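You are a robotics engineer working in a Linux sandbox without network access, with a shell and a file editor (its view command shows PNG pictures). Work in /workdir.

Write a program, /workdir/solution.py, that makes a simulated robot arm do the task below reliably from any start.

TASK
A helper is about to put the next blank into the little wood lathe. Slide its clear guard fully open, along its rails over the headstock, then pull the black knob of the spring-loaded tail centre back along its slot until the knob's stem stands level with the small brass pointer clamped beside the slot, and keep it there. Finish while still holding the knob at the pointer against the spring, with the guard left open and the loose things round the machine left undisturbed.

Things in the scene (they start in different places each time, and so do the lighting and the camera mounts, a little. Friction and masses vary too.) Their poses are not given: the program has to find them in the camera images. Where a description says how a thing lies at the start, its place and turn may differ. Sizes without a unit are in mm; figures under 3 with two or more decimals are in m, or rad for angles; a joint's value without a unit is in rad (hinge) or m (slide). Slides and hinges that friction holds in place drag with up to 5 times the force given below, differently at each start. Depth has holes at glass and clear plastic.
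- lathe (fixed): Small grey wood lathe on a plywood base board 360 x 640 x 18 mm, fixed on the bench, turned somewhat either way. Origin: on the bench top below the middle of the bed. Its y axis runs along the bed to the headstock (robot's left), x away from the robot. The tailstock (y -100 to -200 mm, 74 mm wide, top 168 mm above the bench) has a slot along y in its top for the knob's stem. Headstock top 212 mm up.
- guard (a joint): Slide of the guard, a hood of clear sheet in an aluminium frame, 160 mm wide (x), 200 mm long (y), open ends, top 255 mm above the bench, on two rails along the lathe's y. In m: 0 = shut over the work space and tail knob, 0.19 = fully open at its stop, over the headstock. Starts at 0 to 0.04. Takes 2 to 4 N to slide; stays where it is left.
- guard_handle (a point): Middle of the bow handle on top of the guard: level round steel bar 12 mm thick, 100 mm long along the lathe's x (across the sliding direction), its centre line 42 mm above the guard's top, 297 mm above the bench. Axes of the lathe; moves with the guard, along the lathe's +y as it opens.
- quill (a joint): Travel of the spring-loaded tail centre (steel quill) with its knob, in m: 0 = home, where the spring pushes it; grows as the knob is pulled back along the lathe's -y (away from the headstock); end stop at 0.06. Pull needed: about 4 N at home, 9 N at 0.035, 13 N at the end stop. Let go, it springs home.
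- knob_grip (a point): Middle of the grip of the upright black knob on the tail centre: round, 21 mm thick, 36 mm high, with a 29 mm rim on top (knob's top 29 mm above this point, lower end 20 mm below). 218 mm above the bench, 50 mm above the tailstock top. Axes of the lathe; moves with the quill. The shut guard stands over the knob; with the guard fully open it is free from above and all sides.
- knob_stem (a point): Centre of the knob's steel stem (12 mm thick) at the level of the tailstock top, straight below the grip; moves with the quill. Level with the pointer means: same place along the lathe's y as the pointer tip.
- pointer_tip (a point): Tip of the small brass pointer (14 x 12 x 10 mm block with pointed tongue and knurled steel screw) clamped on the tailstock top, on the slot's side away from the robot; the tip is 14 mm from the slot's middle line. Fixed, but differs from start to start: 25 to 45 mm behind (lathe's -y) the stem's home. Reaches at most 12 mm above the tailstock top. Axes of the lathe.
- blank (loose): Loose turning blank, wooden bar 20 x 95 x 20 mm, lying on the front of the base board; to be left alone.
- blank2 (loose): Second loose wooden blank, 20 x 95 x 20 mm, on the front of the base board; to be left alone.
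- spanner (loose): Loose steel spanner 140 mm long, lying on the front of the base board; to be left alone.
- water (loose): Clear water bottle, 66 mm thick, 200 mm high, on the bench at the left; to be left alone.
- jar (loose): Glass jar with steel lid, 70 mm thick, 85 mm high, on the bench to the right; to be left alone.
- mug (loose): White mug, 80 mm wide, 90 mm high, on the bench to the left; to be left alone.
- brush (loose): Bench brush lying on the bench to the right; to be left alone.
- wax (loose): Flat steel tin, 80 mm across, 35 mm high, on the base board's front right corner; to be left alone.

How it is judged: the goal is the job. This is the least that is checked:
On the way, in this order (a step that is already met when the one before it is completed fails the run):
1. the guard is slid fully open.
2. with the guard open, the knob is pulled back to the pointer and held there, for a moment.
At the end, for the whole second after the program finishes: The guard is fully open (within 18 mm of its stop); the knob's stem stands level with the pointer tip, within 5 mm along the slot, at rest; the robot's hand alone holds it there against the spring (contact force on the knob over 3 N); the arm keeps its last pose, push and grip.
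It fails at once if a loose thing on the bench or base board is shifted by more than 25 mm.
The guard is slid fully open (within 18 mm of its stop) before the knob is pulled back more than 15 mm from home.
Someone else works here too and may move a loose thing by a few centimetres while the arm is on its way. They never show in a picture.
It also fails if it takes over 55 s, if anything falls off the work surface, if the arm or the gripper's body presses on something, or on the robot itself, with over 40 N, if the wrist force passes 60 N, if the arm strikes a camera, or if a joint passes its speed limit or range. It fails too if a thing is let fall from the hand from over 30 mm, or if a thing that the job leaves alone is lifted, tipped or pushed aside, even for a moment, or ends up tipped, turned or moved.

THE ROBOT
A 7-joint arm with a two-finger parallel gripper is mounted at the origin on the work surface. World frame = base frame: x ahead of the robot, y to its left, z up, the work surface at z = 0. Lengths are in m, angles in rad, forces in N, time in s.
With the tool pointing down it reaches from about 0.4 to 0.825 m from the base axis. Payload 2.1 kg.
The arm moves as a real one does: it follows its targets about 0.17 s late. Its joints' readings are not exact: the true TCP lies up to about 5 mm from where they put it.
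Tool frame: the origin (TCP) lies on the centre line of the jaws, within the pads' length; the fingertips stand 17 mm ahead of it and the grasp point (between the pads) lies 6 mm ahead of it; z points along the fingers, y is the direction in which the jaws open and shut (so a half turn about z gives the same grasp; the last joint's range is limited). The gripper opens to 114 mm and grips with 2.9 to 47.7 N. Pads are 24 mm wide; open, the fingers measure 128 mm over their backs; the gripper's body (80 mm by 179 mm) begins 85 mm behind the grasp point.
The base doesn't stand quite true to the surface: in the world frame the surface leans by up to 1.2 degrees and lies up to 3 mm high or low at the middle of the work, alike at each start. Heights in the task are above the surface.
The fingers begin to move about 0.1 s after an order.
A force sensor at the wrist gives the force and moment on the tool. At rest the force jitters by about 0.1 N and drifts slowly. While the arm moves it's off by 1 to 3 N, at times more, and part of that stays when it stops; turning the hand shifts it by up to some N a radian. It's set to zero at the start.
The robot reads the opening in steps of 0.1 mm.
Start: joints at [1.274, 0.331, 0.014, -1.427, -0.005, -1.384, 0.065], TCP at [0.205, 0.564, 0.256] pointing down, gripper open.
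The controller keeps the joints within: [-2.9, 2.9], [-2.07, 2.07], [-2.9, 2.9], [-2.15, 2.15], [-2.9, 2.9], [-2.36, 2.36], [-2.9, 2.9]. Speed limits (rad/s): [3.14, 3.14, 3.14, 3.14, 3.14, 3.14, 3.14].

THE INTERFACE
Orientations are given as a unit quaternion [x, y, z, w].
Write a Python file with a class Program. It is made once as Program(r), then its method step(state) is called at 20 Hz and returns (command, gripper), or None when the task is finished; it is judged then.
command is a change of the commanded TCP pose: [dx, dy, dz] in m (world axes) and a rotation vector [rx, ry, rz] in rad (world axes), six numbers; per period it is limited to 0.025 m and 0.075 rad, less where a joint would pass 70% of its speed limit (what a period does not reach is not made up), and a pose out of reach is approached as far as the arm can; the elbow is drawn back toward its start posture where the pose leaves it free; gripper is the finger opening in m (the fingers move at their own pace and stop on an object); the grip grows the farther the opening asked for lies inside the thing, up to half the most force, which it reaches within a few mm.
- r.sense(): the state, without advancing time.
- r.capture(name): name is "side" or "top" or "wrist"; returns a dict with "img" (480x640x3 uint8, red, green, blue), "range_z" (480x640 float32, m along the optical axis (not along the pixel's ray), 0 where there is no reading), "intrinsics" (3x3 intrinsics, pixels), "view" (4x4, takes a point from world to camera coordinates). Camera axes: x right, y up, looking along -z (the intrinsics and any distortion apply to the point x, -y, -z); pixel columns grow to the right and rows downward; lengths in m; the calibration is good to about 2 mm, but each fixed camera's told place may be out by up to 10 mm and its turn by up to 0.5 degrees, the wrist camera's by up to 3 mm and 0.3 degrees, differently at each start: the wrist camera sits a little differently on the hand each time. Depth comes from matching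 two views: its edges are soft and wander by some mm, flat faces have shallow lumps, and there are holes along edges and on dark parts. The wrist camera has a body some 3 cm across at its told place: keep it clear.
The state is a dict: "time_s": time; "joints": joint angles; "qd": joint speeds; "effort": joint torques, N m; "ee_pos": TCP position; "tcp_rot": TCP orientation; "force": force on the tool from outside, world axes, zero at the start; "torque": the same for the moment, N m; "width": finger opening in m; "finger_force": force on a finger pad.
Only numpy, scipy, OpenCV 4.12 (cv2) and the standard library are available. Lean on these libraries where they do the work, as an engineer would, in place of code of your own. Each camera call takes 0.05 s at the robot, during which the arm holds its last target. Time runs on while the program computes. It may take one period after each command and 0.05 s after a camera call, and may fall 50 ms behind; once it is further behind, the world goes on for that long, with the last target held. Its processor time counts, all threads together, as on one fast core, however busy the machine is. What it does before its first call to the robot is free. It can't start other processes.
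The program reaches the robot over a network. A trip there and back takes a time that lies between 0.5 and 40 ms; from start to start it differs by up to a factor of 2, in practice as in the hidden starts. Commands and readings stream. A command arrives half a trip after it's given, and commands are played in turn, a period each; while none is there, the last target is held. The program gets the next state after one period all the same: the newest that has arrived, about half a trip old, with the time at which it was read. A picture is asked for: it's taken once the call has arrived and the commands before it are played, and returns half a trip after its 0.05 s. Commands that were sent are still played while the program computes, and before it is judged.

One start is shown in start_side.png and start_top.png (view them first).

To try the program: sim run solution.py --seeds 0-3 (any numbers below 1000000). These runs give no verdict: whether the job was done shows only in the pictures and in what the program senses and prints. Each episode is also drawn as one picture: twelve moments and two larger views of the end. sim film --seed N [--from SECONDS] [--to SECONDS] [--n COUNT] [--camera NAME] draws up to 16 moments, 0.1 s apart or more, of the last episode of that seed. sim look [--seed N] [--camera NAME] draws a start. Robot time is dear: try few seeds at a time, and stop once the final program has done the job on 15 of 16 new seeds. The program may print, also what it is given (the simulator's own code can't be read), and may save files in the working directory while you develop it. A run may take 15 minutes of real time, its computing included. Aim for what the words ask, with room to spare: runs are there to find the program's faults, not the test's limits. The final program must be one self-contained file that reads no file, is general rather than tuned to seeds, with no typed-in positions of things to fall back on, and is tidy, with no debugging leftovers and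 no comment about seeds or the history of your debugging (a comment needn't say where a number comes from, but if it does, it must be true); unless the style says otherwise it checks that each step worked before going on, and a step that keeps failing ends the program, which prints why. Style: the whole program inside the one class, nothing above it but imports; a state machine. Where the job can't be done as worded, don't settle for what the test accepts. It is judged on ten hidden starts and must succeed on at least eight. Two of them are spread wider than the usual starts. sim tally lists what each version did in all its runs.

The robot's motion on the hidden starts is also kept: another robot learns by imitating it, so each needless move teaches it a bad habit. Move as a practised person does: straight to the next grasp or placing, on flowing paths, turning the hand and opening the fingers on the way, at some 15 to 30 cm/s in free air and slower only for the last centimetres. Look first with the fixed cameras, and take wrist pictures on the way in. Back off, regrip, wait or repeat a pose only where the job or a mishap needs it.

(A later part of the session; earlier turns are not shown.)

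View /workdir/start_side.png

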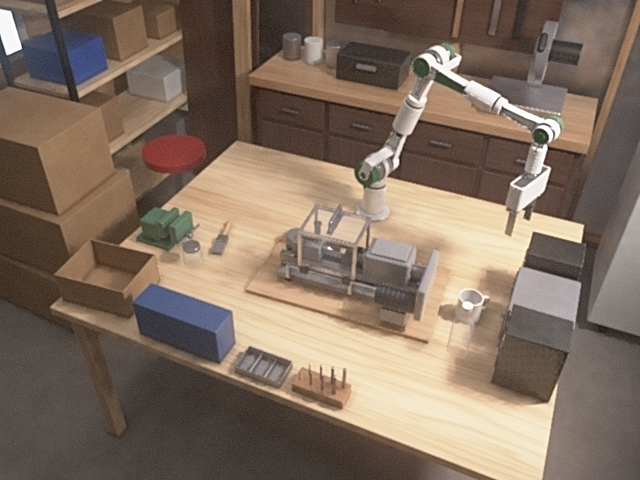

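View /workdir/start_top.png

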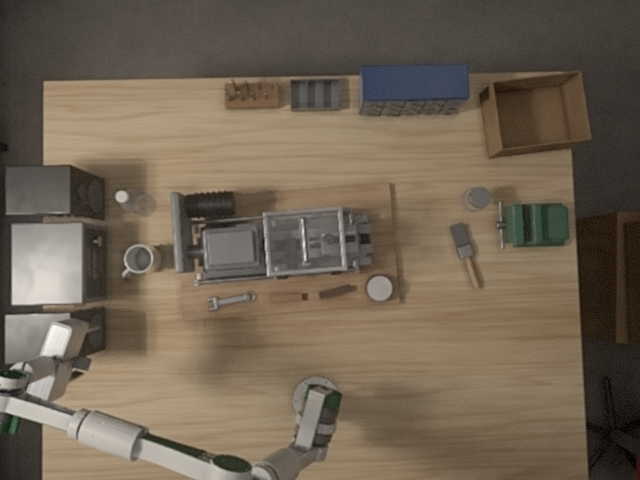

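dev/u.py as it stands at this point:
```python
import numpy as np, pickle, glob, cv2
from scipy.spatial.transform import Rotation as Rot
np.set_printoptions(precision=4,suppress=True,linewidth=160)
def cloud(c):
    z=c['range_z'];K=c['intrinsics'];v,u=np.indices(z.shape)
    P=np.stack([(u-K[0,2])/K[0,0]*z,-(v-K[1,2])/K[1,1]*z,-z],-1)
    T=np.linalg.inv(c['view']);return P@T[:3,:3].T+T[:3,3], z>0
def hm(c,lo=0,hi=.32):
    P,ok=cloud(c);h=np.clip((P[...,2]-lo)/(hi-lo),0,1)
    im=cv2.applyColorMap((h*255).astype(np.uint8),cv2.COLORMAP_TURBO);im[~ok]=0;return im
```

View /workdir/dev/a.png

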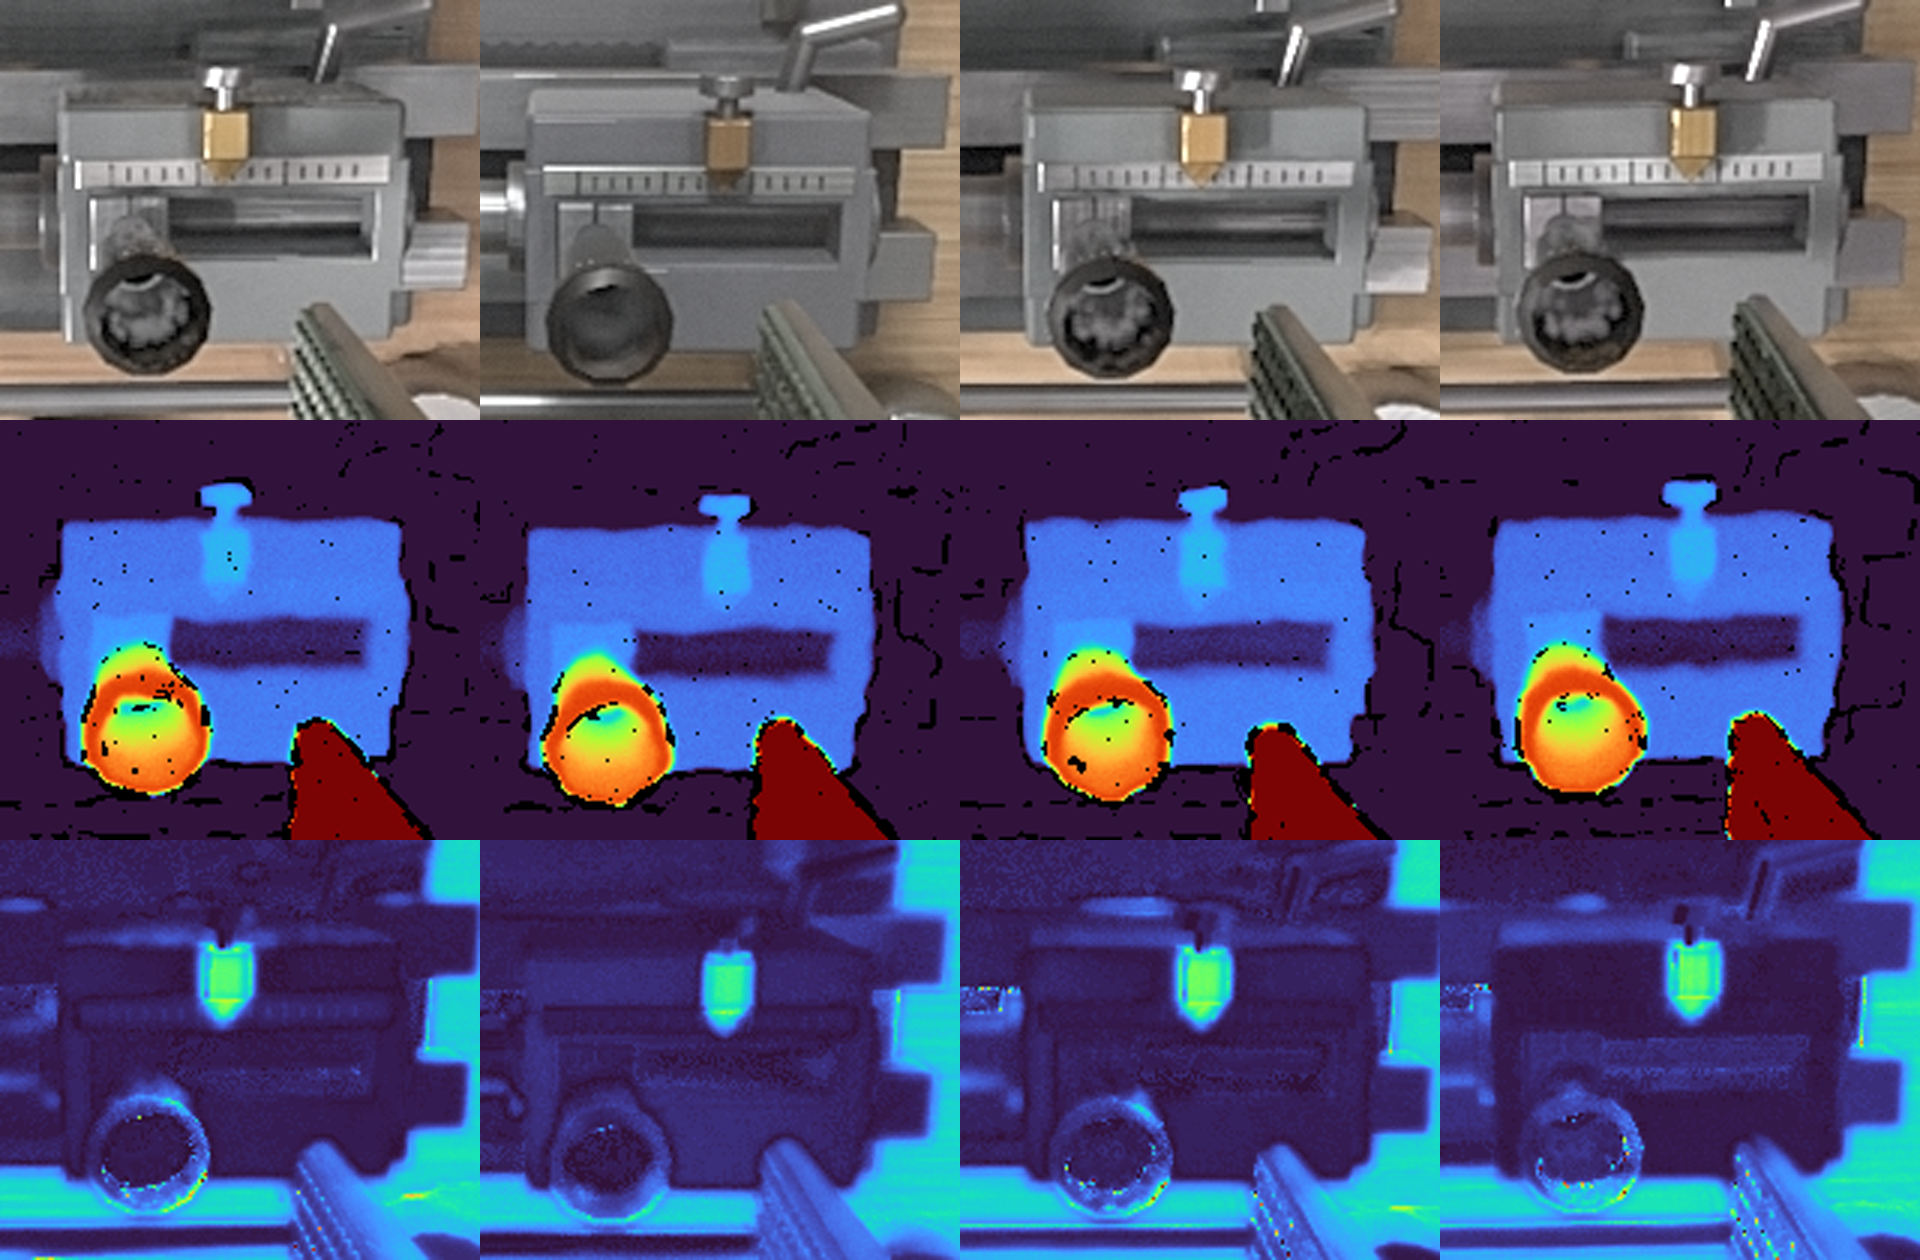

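```bash
cd /workdir; cat > solution.py <<'E'
import cv2
import numpy as np
from scipy import ndimage
from scipy.interpolate import BPoly
from scipy.spatial.transform import Rotation


class Program:
    """Slides the lathe's guard open, then holds the tail knob at the brass pointer.

    A state machine: `state` names the method that runs in each period. The hand points
    down with its jaws along the lathe's y, so that the pads push handle and knob squarely,
    and with the wrist camera on the pointer's side of the slot.
    Places on the lathe are in the lathe's frame; units are m, s and N.
    """

    # Robot
    DT = 0.05
    START_TCP = (0.205, 0.564, 0.256)
    GRASP_AHEAD = 0.006
    STIFFNESS = 900.0           # N/m by which the arm gives way at the TCP, roughly
    FORCE_LIMIT = 40.0

    # Lathe
    GUARD_SIZE = (0.160, 0.200)
    GUARD_TOP = 0.255
    GUARD_OPEN_Y = 0.130        # middle of the guard at its stop
    HANDLE_Z = 0.297
    HANDLE_THICK = 0.012
    HEAD_TOP = 0.212
    HEAD_END_Y = 0.203          # far end of the headstock's flat top
    TAIL_TOP = 0.168
    TAIL_Y = (-0.200, -0.100)
    KNOB_HOME_Y = -0.120
    KNOB_Z = 0.218
    KNOB_TOP = 0.247
    KNOB_THICK = (0.021, 0.029)  # grip, rim
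    POINTER_BEHIND = (0.025, 0.045)

    # Motion
    FREE_SPEED = 0.28
    SLIDE_SPEED = 0.18
    PULL_SPEED = 0.07
    TOUCH_SPEED = 0.035
    ACCELERATION = 0.6
    HANDLE_OPENING = 0.050
    KNOB_OPENING = 0.060
    HOVER = 0.060               # length of path kept in hand until the target has been seen
    LEVEL_TOLERANCE = 0.0015
    MAX_TRIES = {"survey": 4, "look": 6, "handle": 3, "knob": 3, "level": 6}

    def __init__(self, r):
        self.robot = r
        self.state = "survey"
        self.since = 0.0
        self.tries = dict.fromkeys(self.MAX_TRIES, 0)
        self.history = []                       # recent readings, the newest last
        self.pos = np.array(self.START_TCP)     # commanded pose and opening
        self.rot = None
        self.opening = self.HANDLE_OPENING
        self.origin = np.zeros(3)               # the lathe's frame
        self.axes = np.eye(3)
        self.handle = self.knob = self.pointer_y = None
        self.path = self.arc = None
        self.done = self.speed = 0.0
        self.seen = False
        self.next_look = 0.0
        self.drags = []
        self.hold_y = None

    def step(self, state):
        self.now = state
        self.history = self.history[-9:] + [state]
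        if self.rot is None:
            ahead = Rotation.from_quat(state["tcp_rot"]).apply([1, 0, 0])
            self.rot = Rotation.from_euler("xz", [np.pi, np.arctan2(ahead[1], ahead[0])])
        pos, rot = self.pos, self.rot
        if np.linalg.norm(state["force"]) > self.FORCE_LIMIT:
            self.fail("the hand met too much resistance")
        else:
            getattr(self, self.state)()
        if self.state == "finished":
            return None
        return np.r_[self.pos - pos, (self.rot * rot.inv()).as_rotvec()], self.opening

    # ------------------------------------------------------------------ states

    def survey(self):
        """Find the lathe with the top camera and set off for the handle."""
        if not self.locate_lathe():
            self.retry("survey", "the top camera does not show the guard")
            return
        goal = self.grasp_pose(self.handle)
        way = goal - self.pos
        self.plan([self.pos + 0.3 * way + [0.04, 0.0, 0.11],
                   goal + self.axes @ [0.0, 0.02, 0.20], goal])
        self.begin_reach("reach_handle")

    def reach_handle(self):
        if self.reach(self.sight_handle, 0.13, "the wrist camera does not show the guard"):
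            self.opening = self.HANDLE_THICK - 0.008
            self.enter("grip_handle")

    def grip_handle(self):
        if self.holds(self.HANDLE_THICK):
            self.plan([self.pos + self.axes[:, 1] * (self.guard_left() + 0.04)])
            self.drags = []
            self.enter("slide_guard")
        elif self.elapsed() > 1.5:
            self.regrip_handle("the fingers did not close on the handle")

    def slide_guard(self):
        """Slide briskly, then creep the last bit until the stop is felt."""
        left, push = self.guard_left(), -self.pull_force()
        if not self.holds(self.HANDLE_THICK, force=0.0):
            self.regrip_handle("the handle slipped from the fingers")
            return
        if left > 0.012:
            self.drags.append(push)
        drag = np.median(self.drags[-8:]) if self.drags else 0.0
        if left < 0.012 and push > drag + 3.0 and self.moved(2) < 0.001:
            self.handle[1] = self.hand()[1]
            self.opening = self.KNOB_OPENING
            self.plan([self.pos - self.axes[:, 1] * push / self.STIFFNESS])
            self.enter("release_handle")
            return
        to_creep = max(self.GUARD_OPEN_Y - 0.004 - self.to_lathe(self.pos)[1], 0.0)
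        speed = np.sqrt(self.TOUCH_SPEED ** 2 + self.ACCELERATION * to_creep)
        self.follow(min(speed, self.SLIDE_SPEED))
        if self.elapsed() > 5.0:
            self.fail("the guard did not reach its stop")

    def release_handle(self):
        """Take the push off while the fingers open, then swing over to the knob."""
        self.follow(self.SLIDE_SPEED)
        if self.now["width"] > self.HANDLE_THICK + 0.014:
            self.knob = np.array([0.0, self.KNOB_HOME_Y, self.KNOB_Z])
            goal, up = self.grasp_pose(self.knob), self.axes[:, 2]
            self.plan([self.pos + 0.07 * up, self.pos + 0.09 * up,
                       goal + 0.15 * up, goal + 0.13 * up, goal])
            self.begin_reach("reach_knob")
        elif self.elapsed() > 1.5:
            self.fail("the fingers did not let go of the handle")

    def reach_knob(self):
        if self.reach(self.sight_knob, 0.10, "the wrist camera does not show knob and pointer"):
            self.opening = self.KNOB_THICK[0] - 0.008
            self.enter("grip_knob")

    def grip_knob(self):
        if self.holds(*self.KNOB_THICK):
            self.aim_knob(self.knob[1] - self.pointer_y)
        elif self.elapsed() > 1.5:
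            self.regrip_knob("the fingers did not close on the knob")

    def pull_knob(self):
        """Draw the knob back and let the arm come to rest against the spring."""
        if not self.holds(*self.KNOB_THICK, force=0.0):
            self.regrip_knob("the knob slipped from the fingers")
        elif self.follow(self.PULL_SPEED) and self.moved(5) < 0.0003:
            self.enter("check_level")
        elif self.elapsed() > 6.0:
            self.fail("the knob did not come to rest")

    def check_level(self):
        """Compare knob and pointer in one picture, in which the camera's errors cancel."""
        found = self.find_knob_and_pointer(*self.wrist_view())
        if found is None:
            self.retry("look", "the wrist camera does not show knob and pointer")
            return
        short = found[0][1] - found[1]
        if abs(short) > self.LEVEL_TOLERANCE:
            if self.retry("level", "the knob does not settle at the pointer"):
                self.aim_knob(short)
        elif self.pull_force() < 3.0:
            self.fail("the spring's pull is not felt")
        else:
            print(f"Guard open; knob held {1000 * abs(short):.1f} mm from the pointer "
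                  f"against {self.pull_force():.1f} N.")
            self.enter("finished")

    # ------------------------------------------------------------- transitions

    def enter(self, state):
        self.state, self.since = state, self.now["time_s"]

    def elapsed(self):
        return self.now["time_s"] - self.since

    def fail(self, why):
        print(f"Stopped in {self.state}: {why}.")
        self.enter("finished")

    def retry(self, what, why):
        """Count a failure; True if another try is allowed, else the program ends."""
        self.tries[what] += 1
        if self.tries[what] >= self.MAX_TRIES[what]:
            self.fail(why)
        return self.state != "finished"

    def begin_reach(self, state):
        self.seen, self.next_look, self.tries["look"] = False, 0.0, 0
        self.enter(state)

    def regrip_handle(self, why):
        if self.retry("handle", why):
            self.handle[1] = self.hand()[1]
            self.opening = self.HANDLE_OPENING
            self.back_off(self.handle, "reach_handle")

    def regrip_knob(self, why):
        if self.retry("knob", why):
            self.opening = self.KNOB_OPENING
            self.back_off(self.knob, "reach_knob")

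    def back_off(self, target, state):
        """Rise for a fresh look at the target and come down on it again."""
        goal, lift = self.grasp_pose(target), 0.13 * self.axes[:, 2]
        self.plan([self.pos + lift, goal + lift, goal])
        self.begin_reach(state)

    def aim_knob(self, distance):
        self.plan([self.pos - self.axes[:, 1] * distance])
        self.enter("pull_knob")

    # ------------------------------------------------------------------ motion

    def plan(self, controls):
        """Lay a Bezier curve from the commanded position by way of the control points."""
        curve = BPoly(np.array([self.pos, *controls])[:, None], [0, 1])
        self.path = curve(np.linspace(0, 1, 200))
        self.arc = np.r_[0, np.cumsum(np.linalg.norm(np.diff(self.path, axis=0), axis=1))]
        self.done = self.speed = 0.0

    def retarget(self, goal):
        """Bend the rest of the path smoothly to a new goal."""
        share = np.clip((self.arc - self.done) / (0.7 * (self.arc[-1] - self.done)), 0, 1)
        self.path += np.outer(share ** 2 * (3 - 2 * share), goal - self.path[-1])

    def follow(self, top_speed, short_by=0.0):
        """Advance one period along the path, turning the hand on the way; True at its end."""
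        left = max(self.arc[-1] - short_by - self.done, 0.0)
        self.speed = min(top_speed, self.speed + self.ACCELERATION * self.DT,
                         np.sqrt(1.5 * self.ACCELERATION * left))
        stride = min(self.speed * self.DT, left)
        self.done += stride
        self.pos = np.array([np.interp(self.done, self.arc, c) for c in self.path.T])
        turn = (Rotation.from_matrix(self.axes * [1, -1, -1]) * self.rot.inv()).as_rotvec()
        share = stride / max(left - 0.15, 0.04)
        self.rot = Rotation.from_rotvec(turn * share) * self.rot
        return left - stride < 1e-6

    def reach(self, sight, look_within, why):
        """Follow the path to a grasp, aiming by a wrist picture on the way; True when there."""
        near = np.linalg.norm((self.now["ee_pos"] - self.path[-1])[:2]) < look_within
        high = self.now["ee_pos"][2] - self.path[-1, 2] > 0.04
        if not self.seen and near and high and self.now["time_s"] >= self.next_look:
            target = sight()
            self.seen = target is not None
            if self.seen:
                self.retarget(self.grasp_pose(target))
            else:
                self.next_look = self.now["time_s"] + 0.25
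                self.retry("look", why)
        if self.elapsed() > 10.0:
            self.fail("the hand did not get to its grasp")
        at_end = self.follow(self.FREE_SPEED, 0.0 if self.seen else self.HOVER)
        there = np.linalg.norm(self.now["ee_pos"] - self.pos) < 0.012
        return self.seen and at_end and there and self.state != "finished"

    def grasp_pose(self, place):
        """World TCP position that puts the grasp point at a place on the lathe."""
        return self.origin + self.axes @ (place + [0.0, 0.0, self.GRASP_AHEAD])

    # ---------------------------------------------------------------- readings

    def to_lathe(self, points):
        return (points - self.origin) @ self.axes

    def hand(self):
        return self.to_lathe(self.now["ee_pos"])

    def guard_left(self):
        """Travel that the gripped guard has left to its stop."""
        return self.GUARD_OPEN_Y - self.hand()[1]

    def pull_force(self):
        """Force on the hand along the lathe's y."""
        return self.now["force"] @ self.axes[:, 1]

    def moved(self, periods):
        """How far the hand has ranged along the lathe's y in the last periods."""
        return np.ptp([s["ee_pos"] @ self.axes[:, 1] for s in self.history[-periods - 1:]])

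    def holds(self, *thickness, force=10.0):
        """Whether the fingers press on something of the given thickness, or range of it."""
        fits = min(thickness) - 0.003 < self.now["width"] < max(thickness) + 0.004
        return fits and self.now["finger_force"] > force

    # ------------------------------------------------------------------ vision

    @staticmethod
    def cloud(shot):
        """World point of each pixel, NaN where there is no depth."""
        depth = np.where(shot["range_z"] > 0, shot["range_z"], np.nan).astype(np.float32)
        (fx, _, cx), (_, fy, cy), _ = shot["intrinsics"].tolist()
        rows, cols = np.indices(depth.shape, dtype=np.float32, sparse=True)
        points = cv2.merge([(cols - cx) / fx * depth, (cy - rows) / fy * depth, -depth])
        return cv2.transform(points, np.linalg.inv(shot["view"])[:3])

    def wrist_view(self):
        """A wrist picture as points in the lathe's frame and their colours."""
        shot = self.robot.capture("wrist")
        to_lathe = np.c_[self.axes.T, -self.origin @ self.axes]
        return cv2.transform(self.cloud(shot), to_lathe), shot["img"]

    @staticmethod
    def inside(points, x, y, z):
        """Mask of the points within a box, given as (low, high) on each axis."""
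        low, high = np.transpose([x, y, z])
        return (cv2.inRange(points, low, high) > 0) & np.isfinite(points[..., 2])

    @staticmethod
    def fit_plane(points, bands):
        """(a, b, c) of z = a x + b y + c through most points, trimmed by narrowing bands."""
        design = np.c_[points[:, :2], np.ones(len(points))]
        plane = np.array([0.0, 0.0, np.median(points[:, 2])])
        for band in bands:
            near = np.abs(points[:, 2] - design @ plane) < band
            plane = np.linalg.lstsq(design[near], points[near, 2], rcond=None)[0]
        return plane

    @staticmethod
    def axes_on(plane, yaw):
        """Axes with z normal to the plane and x turned by yaw."""
        z = np.array([-plane[0], -plane[1], 1.0])
        y = np.cross(z, [np.cos(yaw), np.sin(yaw), 0.0])
        axes = np.c_[np.cross(y, z), y, z]
        return axes / np.linalg.norm(axes, axis=0)

    @staticmethod
    def patches(mask, min_pixels, gap=1):
        """The mask's connected patches, the largest first."""
        grown = cv2.dilate(mask.astype(np.uint8), None, iterations=gap)
        labels = ndimage.label(grown)[0] * mask
        sizes = np.bincount(labels[mask], minlength=1)
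        return [labels == i for i in np.argsort(-sizes) if sizes[i] >= min_pixels]

    def fit_guard(self, points, tolerance):
        """Middle and yaw of the rectangle round the points, if it has the guard's size."""
        middle, size, angle = cv2.minAreaRect(np.ascontiguousarray(points[:, :2], np.float32))
        if np.abs(np.sort(size) - self.GUARD_SIZE).max() > tolerance:
            return None
        angle += 90.0 * (size[0] > size[1])
        return np.array(middle), np.radians((angle + 90.0) % 180.0 - 90.0)

    def locate_lathe(self):
        """Set a rough lathe frame by the guard's top frame in the top camera's depth."""
        points = self.cloud(self.robot.capture("top"))
        bench = points[self.inside(points, (0.1, 0.9), (-0.6, 0.6), (-0.06, 0.06))][::10]
        if len(bench) < 500:
            return False
        plane = self.fit_plane(bench, (0.03, 0.012, 0.007, 0.005))
        points[..., 2] -= points[..., :2] @ plane[:2] + plane[2]
        raised = self.inside(points, (0.2, 1.0), (-0.6, 0.6),
                             (self.GUARD_TOP - 0.018, self.HANDLE_Z + 0.02))
        for patch in self.patches(raised, 150, gap=2):
            guard = self.fit_guard(points[patch], 0.02)
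            if guard is not None:
                self.origin, self.axes = np.r_[guard[0], 0.0], self.axes_on(plane, guard[1])
                self.handle = np.array([0.0, 0.0, self.HANDLE_Z])
                return True
        return False

    def sight_handle(self):
        """Fix the lathe's frame by guard and headstock in a wrist picture; the handle's place."""
        points, _ = self.wrist_view()
        y = self.handle[1]
        near = self.inside(points, (-0.12, 0.12), (y - 0.14, y + 0.14),
                           (self.GUARD_TOP - 0.02, self.GUARD_TOP + 0.02))
        if near.sum() < 500:
            return None
        plane = self.fit_plane(points[near][::3], (0.008, 0.004, 0.002))
        near[near] = np.abs(points[near] @ np.r_[-plane[:2], 1.0] - plane[2]) < 0.003
        frame = self.patches(near, 100)
        guard = self.fit_guard(points[np.any(frame, axis=0)], 0.012) if frame else None
        if guard is None:
            return None
        axes = self.axes_on(plane, guard[1])
        origin = np.r_[guard[0], guard[0] @ plane[:2] + plane[2]] - self.GUARD_TOP * axes[:, 2]
        points = cv2.transform(points, np.c_[axes.T, -origin @ axes])
        head = self.patches(self.inside(points, (-0.03, 0.03), (0.11, 0.29),
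                                        (self.HEAD_TOP - 0.005, self.HEAD_TOP + 0.005)), 300)
        if not head:
            return None
        y = self.HEAD_END_Y - np.percentile(points[head[0]][:, 1], 99)
        self.origin = self.origin + self.axes @ (origin - y * axes[:, 1])
        self.axes = self.axes @ axes
        self.handle = np.array([0.0, y, self.HANDLE_Z])
        return self.handle

    def sight_knob(self):
        """Measure knob and pointer in a wrist picture; the place of the knob's grip."""
        found = self.find_knob_and_pointer(*self.wrist_view())
        if found is None:
            return None
        behind = found[0][1] - found[1]
        if not self.POINTER_BEHIND[0] - 0.01 < behind < self.POINTER_BEHIND[1] + 0.01:
            return None
        self.knob, self.pointer_y = found
        return self.knob

    def find_knob_and_pointer(self, points, colours):
        """The place of the knob's grip and the pointer's y, or None."""
        top = self.inside(points, (-0.03, 0.03), self.TAIL_Y,
                          (self.TAIL_TOP - 0.012, self.TAIL_TOP + 0.012))
        if top.sum() < 300:
            return None
        rise = np.median(points[top][:, 2]) - self.TAIL_TOP
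        return None
E
cat > dev/off.py <<'E'
from u import *
import sys,time;sys.path.insert(0,'..')
from solution import Program
class R:
    def capture(s,n): return s.p
for f in sorted(glob.glob('run_*.pkl')):
    log,pics,info=pickle.load(open(f,'rb'));r=R()
    for n in('a200','a120','a60','a0'):
        p=Program(r);r.p=pics['top'];t=time.process_time();ok=p.locate_lathe();t1=time.process_time()
        o=p.origin.copy();r.p=pics[n];h=p.sight_handle();t2=time.process_time()
        print(f,n,ok,'%.3f %.3f'%(t1-t,t2-t1),h,None if h is None else (p.origin+p.axes@h,p.axes[2,:2],np.degrees(np.arctan2(p.axes[1,0],p.axes[0,0])).round(2),'stop',max(p.to_lathe(l['ee_pos'])[1] for l in log if l['finger_force']>20).round(4)))
E
cd dev; python3 off.py
```

```text
run_507.pkl a200 True 0.025 0.009 None None
run_507.pkl a120 True 0.015 0.013 [ 0.     -0.0423  0.297 ] (array([ 0.5043, -0.013 ,  0.2944]), array([-0.0141, -0.0118]), np.float64(-10.66), 'stop', np.float64(0.1347))
run_507.pkl a60 True 0.013 0.012 [ 0.     -0.0421  0.297 ] (array([ 0.5035, -0.0132,  0.2946]), array([-0.0138, -0.0101]), np.float64(-10.76), 'stop', np.float64(0.1353))
run_507.pkl a0 True 0.014 0.014 [ 0.     -0.0424  0.297 ] (array([ 0.5015, -0.0126,  0.2948]), array([-0.0131, -0.0104]), np.float64(-10.78), 'stop', np.float64(0.1349))
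run_547.pkl a200 True 0.015 0.009 None None
run_547.pkl a120 True 0.014 0.011 [ 0.     -0.0205  0.297 ] (array([0.5512, 0.0144, 0.2944]), array([-0.0188, -0.009 ]), np.float64(10.47), 'stop', np.float64(0.1324))
run_547.pkl a60 True 0.014 0.012 [ 0.     -0.0203  0.297 ] (array([0.5507, 0.0142, 0.2944]), array([-0.0191, -0.009 ]), np.float64(10.69), 'stop', np.float64(0.1327))
run_547.pkl a0 True 0.015 0.013 [ 0.    -0.02   0.297] (array([0.5506, 0.014 , 0.2942]), array([-0.0179, -0.0075]), np.float64(10.35), 'stop', np.float64(0.1333))
run_551.pkl a200 True 0.011 0.006 None None
run_551.pkl a120 True 0.010 0.009 [ 0.    -0.03   0.297] (array([ 0.5445, -0.0959,  0.2962]), array([-0.0135, -0.017 ]), np.float64(-9.3), 'stop', np.float64(0.1356))
run_551.pkl a60 True 0.009 0.009 [ 0.     -0.0302  0.297 ] (array([ 0.5438, -0.0963,  0.296 ]), array([-0.0136, -0.0157]), np.float64(-9.3), 'stop', np.float64(0.1358))
run_551.pkl a0 True 0.013 0.011 [ 0.     -0.0302  0.297 ] (array([ 0.5441, -0.096 ,  0.2952]), array([-0.0118, -0.0158]), np.float64(-9.21), 'stop', np.float64(0.1355))
run_621.pkl a200 True 0.015 0.008 None None
run_621.pkl a120 True 0.014 0.013 [ 0.     -0.0283  0.297 ] (array([ 0.6239, -0.1294,  0.2946]), array([-0.0169, -0.008 ]), np.float64(2.03), 'stop', np.float64(0.1351))
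run_621.pkl a60 True 0.015 0.013 [ 0.     -0.0291  0.297 ] (array([ 0.6242, -0.1298,  0.2945]), array([-0.0174, -0.0072]), np.float64(1.93), 'stop', np.float64(0.1348))
run_621.pkl a0 True 0.015 0.013 [ 0.     -0.0288  0.297 ] (array([ 0.6229, -0.1293,  0.2945]), array([-0.0159, -0.0084]), np.float64(2.35), 'stop', np.float64(0.1344))
```

```bash
cd /workdir; python3 - <<'E'
s=open('solution.py').read()
i=s.index('    def find_knob_and_pointer')
s=s[:i]+'''    def find_knob_and_pointer(self, points, colours):
        """The place of the knob's grip and the pointer's y, or None."""
        top = self.inside(points, (-0.03, 0.03), self.TAIL_Y,
                          (self.TAIL_TOP - 0.012, self.TAIL_TOP + 0.012))
        if top.sum() < 300:
            return None
        rise = np.median(points[top][:, 2]) - self.TAIL_TOP
        points[..., 2] -= rise
        knob = self.find_knob(points)
        if knob is None:
            return None
        pointer_y = self.find_pointer(points, colours, knob[0], np.median(colours[top], axis=0))
        if pointer_y is None:
            return None
        return np.r_[knob, self.KNOB_Z + rise], pointer_y

    def find_knob(self, points):
        """Middle (x, y) of the knob's rim, or None."""
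        rim = self.inside(points, (-0.03, 0.03), self.TAIL_Y,
                          (self.KNOB_TOP - 0.005, self.KNOB_TOP + 0.005))
        for patch in self.patches(rim, 60, gap=2):
            middle, radius = cv2.minEnclosingCircle(np.ascontiguousarray(points[patch][:, :2]))
            if abs(2 * radius - self.KNOB_THICK[1]) < 0.006:
                return np.array(middle)
        return None

    def find_pointer(self, points, colours, slot_x, grey):
        """The y of the pointer's middle line: the raised, brass part beside the slot, or None."""
        raised = self.inside(points, (slot_x + 0.016, slot_x + 0.036), self.TAIL_Y,
                             (self.TAIL_TOP + 0.006, self.TAIL_TOP + 0.016))
        for patch in self.patches(raised, 30):
            red, _, blue = (colours[patch] / np.maximum(grey, 1.0)).T
            brass = blue < 0.75 * red
            y = points[patch][:, 1]
            if brass.sum() >= 20:
                self.dbg = (y[brass].mean(), np.percentile(y[brass], [5, 95]).mean(), y.mean(), brass.sum(), len(y), np.median(blue/red))
                return float(y[brass].mean())
        return None
'''
s=s.replace("GUARD_OPEN_Y = 0.130 ","GUARD_OPEN_Y = 0.135 ")
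open('solution.py','w').write(s)
E
cat > dev/off2.py <<'E'
from u import *
import sys,time;sys.path.insert(0,'..')
from solution import Program
class R:
    def capture(s,n): return s.p
for f in sorted(glob.glob('run_*.pkl')):
    log,pics,info=pickle.load(open(f,'rb'));r=R()
    p=Program(r);r.p=pics['top'];p.locate_lathe();r.p=pics['a120'];p.sight_handle()
    for n in('k150','k100','k50','k0'):
        r.p=pics[n];P,c=p.wrist_view();t=P[p.inside(P,(-.05,-.015),(-.23,-.08),(.164,.172))]
        k=p.find_knob_and_pointer(P,c)
        print(f,n,k and (k[0],round(k[0][1]-k[1],4),np.array(p.dbg)),np.percentile(t[:,1],[1,99]),p.to_lathe(pics[n]['st2']['ee_pos']))
E
cd dev; python3 off2.py
```

```text
run_507.pkl k150 (array([ 0.0006, -0.1097,  0.2167]), np.float64(0.0272), array([ -0.1369,  -0.1375,  -0.1368, 123.    , 131.    ,   0.6318])) [-0.1882 -0.0903] [0.0068 0.0355 0.3841]
run_507.pkl k100 None [-0.187  -0.0919] [ 0.0056 -0.0213  0.3798]
run_507.pkl k50 (array([ 0.0029, -0.1115,  0.2172]), np.float64(0.025), array([ -0.1365,  -0.1366,  -0.1363, 133.    , 153.    ,   0.6323])) [-0.1877 -0.0915] [ 0.0052 -0.0626  0.3651]
run_507.pkl k0 (array([ 0.0003, -0.1113,  0.2177]), np.float64(0.0267), array([ -0.138 ,  -0.1381,  -0.1376, 236.    , 260.    ,   0.6175])) [-0.1891 -0.0927] [ 0.004  -0.1057  0.2927]
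run_547.pkl k150 (array([ 0.0004, -0.1092,  0.2168]), np.float64(0.0364), array([ -0.1456,  -0.1464,  -0.1459, 139.    , 148.    ,   0.6535])) [-0.1867 -0.0914] [0.0046 0.0373 0.3827]
run_547.pkl k100 None [-0.1864 -0.0904] [ 0.0047 -0.0063  0.3792]
run_547.pkl k50 (array([ 0.0054, -0.1118,  0.2168]), np.float64(0.0343), array([ -0.1461,  -0.1466,  -0.1462, 150.    , 171.    ,   0.6605])) [-0.1868 -0.0915] [ 0.008  -0.0551  0.3635]
run_547.pkl k0 (array([ 0.0003, -0.1103,  0.2169]), np.float64(0.0364), array([ -0.1467,  -0.1469,  -0.1467, 254.    , 269.    ,   0.64  ])) [-0.1885 -0.0925] [ 0.0059 -0.1092  0.2903]
run_551.pkl k150 None [-0.1865 -0.0899] [0.0063 0.0421 0.3811]
run_551.pkl k100 None [-0.1854 -0.0888] [ 0.0067 -0.0056  0.3789]
run_551.pkl k50 None [-0.1855 -0.09  ] [ 0.0066 -0.053   0.3632]
run_551.pkl k0 (array([ 0.0007, -0.1101,  0.216 ]), np.float64(0.03), array([ -0.1401,  -0.1404,  -0.1398, 239.    , 260.    ,   0.5909])) [-0.1871 -0.0915] [ 0.0056 -0.1041  0.2899]
run_621.pkl k150 (array([ 0.0005, -0.1094,  0.2166]), np.float64(0.0368), array([ -0.1462,  -0.1468,  -0.1461, 138.    , 153.    ,   0.6278])) [-0.1875 -0.0899] [0.0084 0.0386 0.3812]
run_621.pkl k100 None [-0.1866 -0.0904] [ 0.0076 -0.0049  0.378 ]
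run_621.pkl k50 (array([ 0.0037, -0.1113,  0.2168]), np.float64(0.034), array([ -0.1453,  -0.1454,  -0.145 , 153.    , 181.    ,   0.6185])) [-0.1866 -0.0913] [ 0.0084 -0.0561  0.3615]
run_621.pkl k0 (array([ 0.0001, -0.1099,  0.2173]), np.float64(0.0366), array([ -0.1464,  -0.1464,  -0.1462, 242.    , 254.    ,   0.6096])) [-0.1889 -0.0919] [ 0.004  -0.1062  0.2921]
```

```bash
cd /workdir; sed -i 's/GUARD_OPEN_Y = 0.135 /GUARD_OPEN_Y = 0.125 /; s/HEAD_END_Y = 0.203 /HEAD_END_Y = 0.193 /' solution.py; cat > dev/off3.py <<'E'
from u import *
import sys,time;sys.path.insert(0,'..')
from solution import Program
class R:
    def capture(s,n): return s.p
rows=[]
for f in sorted(glob.glob('run_*.pkl')):
    log,pics,info=pickle.load(open(f,'rb'));r=R()
    p=Program(r);r.p=pics['top'];p.locate_lathe();r.p=pics['a120'];p.sight_handle();row=[]
    for n in('k150','k100','k50','k0'):
        r.p=pics[n];P,c=p.wrist_view();t=P[p.inside(P,(-.03,.03),(-.15,-.09),(.19,.26))]
        im=np.zeros((300,300,3),np.uint8);t=t[np.argsort(t[:,2])]
        col=cv2.applyColorMap((np.clip((t[:,2]-.22)/.03,0,1)*255).astype(np.uint8),cv2.COLORMAP_TURBO)[:,0]
        for q,cc in zip(t,col): cv2.circle(im,(int(150-(q[1]+.12)*5000),int(150-q[0]*5000)),2,cc.tolist(),-1)
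        cv2.circle(im,(150,150),72,(255,255,255));row.append(im)
    rows.append(np.hstack(row))
cv2.imwrite('a.png',np.vstack(rows))
E
cd dev; python3 off3.py
```

View /workdir/dev/a.png

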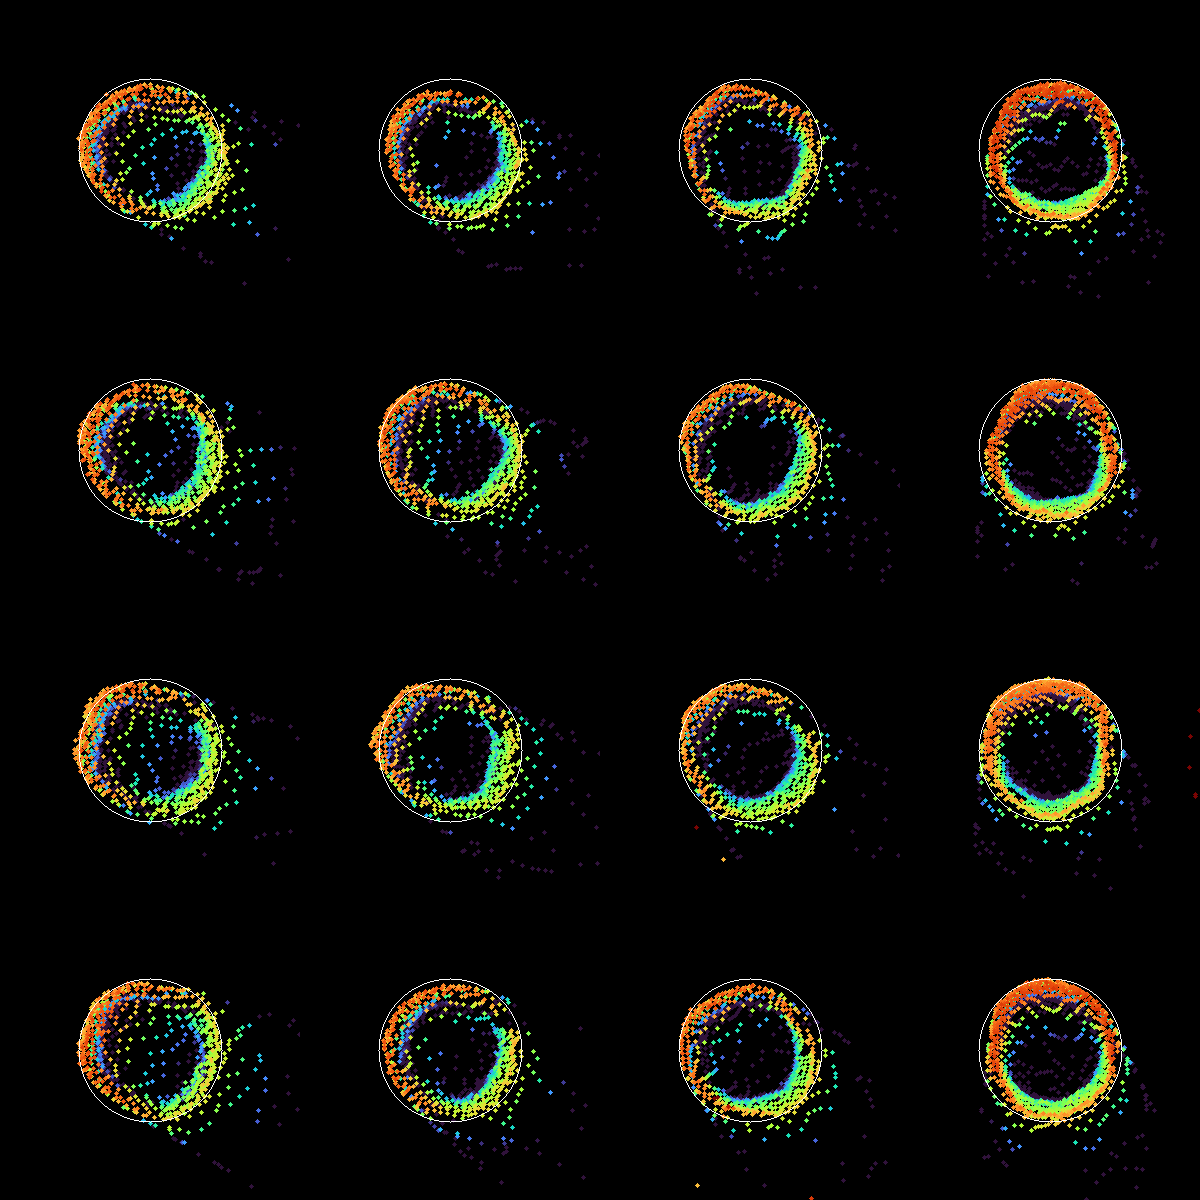

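```bash
cd /workdir; python3 - <<'E'
s=open('solution.py').read()
i=s.index('    def find_knob(self');j=s.index('    def find_pointer')
s=s[:i]+'''    def find_knob(self, points, guess):
        """Middle (x, y) of the knob's rim, by a robust circle fit near the guess, or None."""
        x, y = guess[:2]
        rim = points[self.inside(points, (x - 0.024, x + 0.024), (y - 0.024, y + 0.024),
                                 (self.KNOB_TOP - 0.010, self.KNOB_TOP + 0.004))][:, :2]
        if len(rim) < 80:
            return None
        fit = least_squares(lambda c: np.linalg.norm(rim - c, axis=1) - self.RIM_RADIUS,
                            np.median(rim, axis=0).astype(float), loss="cauchy", f_scale=0.0015,
                            x_scale=0.001, gtol=None, max_nfev=20)
        spokes = rim[np.abs(fit.fun) < 0.003] - fit.x
        sectors = np.histogram(np.arctan2(spokes[:, 1], spokes[:, 0]), 12, (-np.pi, np.pi))[0]
        return fit.x if np.count_nonzero(sectors > 1) >= 8 else None

'''+s[j:]
s=s.replace("from scipy.spatial","from scipy.optimize import least_squares\nfrom scipy.spatial")
s=s.replace("    POINTER_BEHIND","    RIM_RADIUS = 0.012          # of the rim's crest\n    POINTER_BEHIND",1)
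s=s.replace("def find_knob_and_pointer(self, points, colours):","def find_knob_and_pointer(self, guess):").replace('''pointer's y, or None."""
        top =''','''pointer's y in a wrist picture, or None."""
        points, colours = self.wrist_view()
        top =''').replace("self.find_knob(points)","self.find_knob(points, guess)")
s=s.replace("self.find_knob_and_pointer(*self.wrist_view())","self.find_knob_and_pointer(self.hand())",1).replace("self.find_knob_and_pointer(*self.wrist_view())","self.find_knob_and_pointer(self.knob)",1)
open('solution.py','w').write(s)
E
cd dev; sed -i 's/find_knob_and_pointer(P,c)/find_knob_and_pointer(np.array([.004,-.125]))/' off2.py; python3 off2.py
cat > mk.sh <<'E'
#!/bin/bash
# builds dev/logged.py: the solution plus a recording wrapper
cd /workdir; mkdir -p dev/logs
{ sed 's/^class Program:/class Base:/' solution.py; cat dev/wrap.py; } > dev/logged.py
E
cat > wrap.py <<'E'

import pickle, time
class Rec:
    def __init__(s,r): s.r=r;s.pics=[]
    def capture(s,n):
        c=s.r.capture(n);s.pics.append((n,s.p.state,s.p.now['time_s'],c));return c
class Program(Base):
    def __init__(s,r):
        rec=Rec(r);rec.p=s;super().__init__(rec);s.log=[];s.tail=None;s.marks=[]
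    def step(s,st):
        if s.tail is None:
            was=s.state;out=super().step(st)
            if s.state!=was: s.marks.append('%s@%.2f'%(s.state,st['time_s']))
            if out is None: s.tail=0;s.y0=s.hand()[1]
        s.log.append(dict(st,cmd=s.pos.copy(),state=s.state))
        if s.tail is not None:
            s.now=st;s.tail+=1;out=(np.zeros(6),s.opening)
            if s.tail>22:
                f=s.find_knob_and_pointer(s.hand()) if s.knob is not None else None
                top=s.robot.capture('top')
                np.set_printoptions(precision=4,suppress=True)
                print(' '.join(s.marks),s.tries)
                print('lathe',s.origin,'yaw %.1f'%np.degrees(np.arctan2(s.axes[1,0],s.axes[0,0])),'stop',s.handle[1].round(4),'drag %.1f'%np.median(s.drags or [0]),'knob',s.knob,'ptr',s.pointer_y)
                if f: print('after 1 s: off %.1f mm, drift %.2f mm, pull %.1f N, width %.4f'%(1000*(f[0][1]-f[1]),1000*(s.hand()[1]-s.y0),s.pull_force(),st['width']))
                pickle.dump((s.log,s.robot.pics,s.origin,s.axes),open('/workdir/dev/logs/%d_%d.pkl'%(s.origin[0]*1000,s.origin[1]*1000),'wb'))
                return None
        return out
E
chmod +x mk.sh; ./mk.sh; cd ..; sim run dev/logged.py --seeds 0-2
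```

```text
run_507.pkl k150 (array([-0.0002, -0.1202,  0.2166]), np.float64(0.0266), array([ -0.1468,  -0.1475,  -0.1468, 125.    , 127.    ,   0.6236])) [-0.1982 -0.1003] [0.0068 0.0255 0.3841]
run_507.pkl k100 (array([-0.0008, -0.1209,  0.217 ]), np.float64(0.0252), array([ -0.146 ,  -0.1462,  -0.146 , 133.    , 135.    ,   0.6138])) [-0.197  -0.1019] [ 0.0056 -0.0313  0.3798]
run_507.pkl k50 (array([-0.0006, -0.1201,  0.2172]), np.float64(0.0262), array([ -0.1463,  -0.1465,  -0.1462, 136.    , 139.    ,   0.6132])) [-0.1977 -0.1015] [ 0.0052 -0.0726  0.3651]
run_507.pkl k0 (array([-0.0005, -0.121 ,  0.2178]), np.float64(0.027), array([ -0.148 ,  -0.1481,  -0.1476, 231.    , 251.    ,   0.6154])) [-0.1991 -0.1027] [ 0.004  -0.1157  0.2927]
run_547.pkl k150 (array([-0.0001, -0.1203,  0.2167]), np.float64(0.0353), array([ -0.1556,  -0.1565,  -0.1559, 140.    , 148.    ,   0.6474])) [-0.1967 -0.1014] [0.0046 0.0273 0.3827]
run_547.pkl k100 (array([ 0.0002, -0.1197,  0.2168]), np.float64(0.0354), array([ -0.1552,  -0.1558,  -0.1551, 148.    , 152.    ,   0.654 ])) [-0.1964 -0.1004] [ 0.0047 -0.0163  0.3792]
run_547.pkl k50 (array([-0.0004, -0.1201,  0.2168]), np.float64(0.0361), array([ -0.1561,  -0.1567,  -0.1562, 159.    , 161.    ,   0.6467])) [-0.1968 -0.1015] [ 0.008  -0.0651  0.3635]
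run_547.pkl k0 (array([-0.0003, -0.1206,  0.217 ]), np.float64(0.0361), array([ -0.1567,  -0.1569,  -0.1567, 249.    , 262.    ,   0.632 ])) [-0.1985 -0.1025] [ 0.0059 -0.1192  0.2903]
run_551.pkl k150 (array([ 0.0005, -0.1192,  0.2165]), np.float64(0.0298), array([ -0.149 ,  -0.15  ,  -0.1489, 174.    , 175.    ,   0.5964])) [-0.1965 -0.0999] [0.0063 0.0321 0.3811]
run_551.pkl k100 (array([ 0.0004, -0.1192,  0.2164]), np.float64(0.0309), array([ -0.1501,  -0.1504,  -0.15  , 120.    , 122.    ,   0.6011])) [-0.1954 -0.0988] [ 0.0067 -0.0156  0.3789]
run_551.pkl k50 (array([-0.0003, -0.1197,  0.2162]), np.float64(0.0298), array([ -0.1495,  -0.1498,  -0.1492, 171.    , 182.    ,   0.6136])) [-0.1955 -0.1   ] [ 0.0066 -0.063   0.3632]
run_551.pkl k0 (array([ 0.0005, -0.1196,  0.216 ]), np.float64(0.0305), array([ -0.1501,  -0.1504,  -0.1498, 234.    , 253.    ,   0.5942])) [-0.1971 -0.1015] [ 0.0056 -0.1141  0.2899]
run_621.pkl k150 (array([ 0.0004, -0.1201,  0.2165]), np.float64(0.0362), array([ -0.1563,  -0.1569,  -0.1562, 141.    , 156.    ,   0.6284])) [-0.1975 -0.0999] [0.0084 0.0286 0.3812]
run_621.pkl k100 (array([-0.0001, -0.1203,  0.2166]), np.float64(0.0357), array([ -0.156 ,  -0.156 ,  -0.1557, 132.    , 145.    ,   0.6162])) [-0.1966 -0.1004] [ 0.0076 -0.0149  0.378 ]
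run_621.pkl k50 (array([-0.0005, -0.1198,  0.2168]), np.float64(0.0356), array([ -0.1553,  -0.1555,  -0.1551, 159.    , 174.    ,   0.6097])) [-0.1966 -0.1013] [ 0.0084 -0.0661  0.3615]
run_621.pkl k0 (array([-0.0001, -0.1205,  0.2173]), np.float64(0.036), array([ -0.1564,  -0.1564,  -0.1562, 240.    , 252.    ,   0.6092])) [-0.1989 -0.1019] [ 0.004  -0.1162  0.2921]
seed 0: ran (12.86 s)
  peaks (forces smoothed over 0.04 s; joint_speed as a share of its limit): {'wrist_N': 13.73, 'joint_speed': 0.18}
  printed:
    Guard open; knob held 1.3 mm from the pointer against 7.2 N.
    reach_handle@0.00 grip_handle@3.25 slide_guard@3.70 release_handle@5.50 reach_knob@5.75 grip_knob@7.75 pull_knob@8.15 check_level@9.10 pull_knob@9.15 check_level@10.06 pull_knob@10.11 check_level@10.26 finished@10.31 {'survey': 0, 'look': 0, 'handle': 0, 'knob': 0, 'level': 2}
    lathe [ 0.509   0.0361 -0.0029] yaw -10.6 stop 0.1245 drag 5.7 knob [-0.0003 -0.1208  0.217 ] ptr -0.14584578573703766
    after 1 s: off 0.3 mm, drift -1.23 mm, pull 7.6 N, width 0.0269
seed 1: ran (14.97 s)
  peaks (forces smoothed over 0.04 s; joint_speed as a share of its limit): {'wrist_N': 19.01, 'joint_speed': 0.18}
  printed:
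    Guard open; knob held 0.7 mm from the pointer against 10.0 N.
    reach_handle@0.00 grip_handle@3.25 slide_guard@3.70 release_handle@5.55 reach_knob@5.80 grip_knob@7.81 pull_knob@8.21 check_level@9.81 pull_knob@9.86 check_level@11.41 pull_knob@11.46 check_level@11.61 pull_knob@11.66 check_level@12.36 finished@12.41 {'survey': 0, 'look': 0, 'handle': 0, 'knob': 0, 'level': 3}
    lathe [ 0.5402  0.0408 -0.0028] yaw 10.6 stop 0.122 drag 7.2 knob [-0.0001 -0.1204  0.2168] ptr -0.15626433491706848
    after 1 s: off -1.6 mm, drift -0.72 mm, pull 10.2 N, width 0.0269
seed 2: ran (14.87 s)
  peaks (forces smoothed over 0.04 s; joint_speed as a share of its limit): {'wrist_N': 15.6, 'joint_speed': 0.19}
  printed:
    Guard open; knob held 1.1 mm from the pointer against 8.7 N.
    reach_handle@0.00 grip_handle@3.55 slide_guard@4.00 release_handle@6.05 reach_knob@6.30 grip_knob@8.36 pull_knob@8.76 check_level@10.11 pull_knob@10.16 check_level@11.36 pull_knob@11.41 check_level@11.56 pull_knob@11.61 check_level@12.26 finished@12.31 {'survey': 0, 'look': 0, 'handle': 0, 'knob': 0, 'level': 3}
    lathe [ 0.5459 -0.0606 -0.0014] yaw -9.2 stop 0.1251 drag 8.3 knob [ 0.0008 -0.1195  0.2165] ptr -0.14881007373332977
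    after 1 s: off -1.2 mm, drift -0.24 mm, pull 8.6 N, width 0.0269
seed 0 drawn, picture: /workdir/pics/film_11_0.png
seed 1 drawn, picture: /workdir/pics/film_11_1.png
seed 2 drawn, picture: /workdir/pics/film_11_2.png
3 run
```

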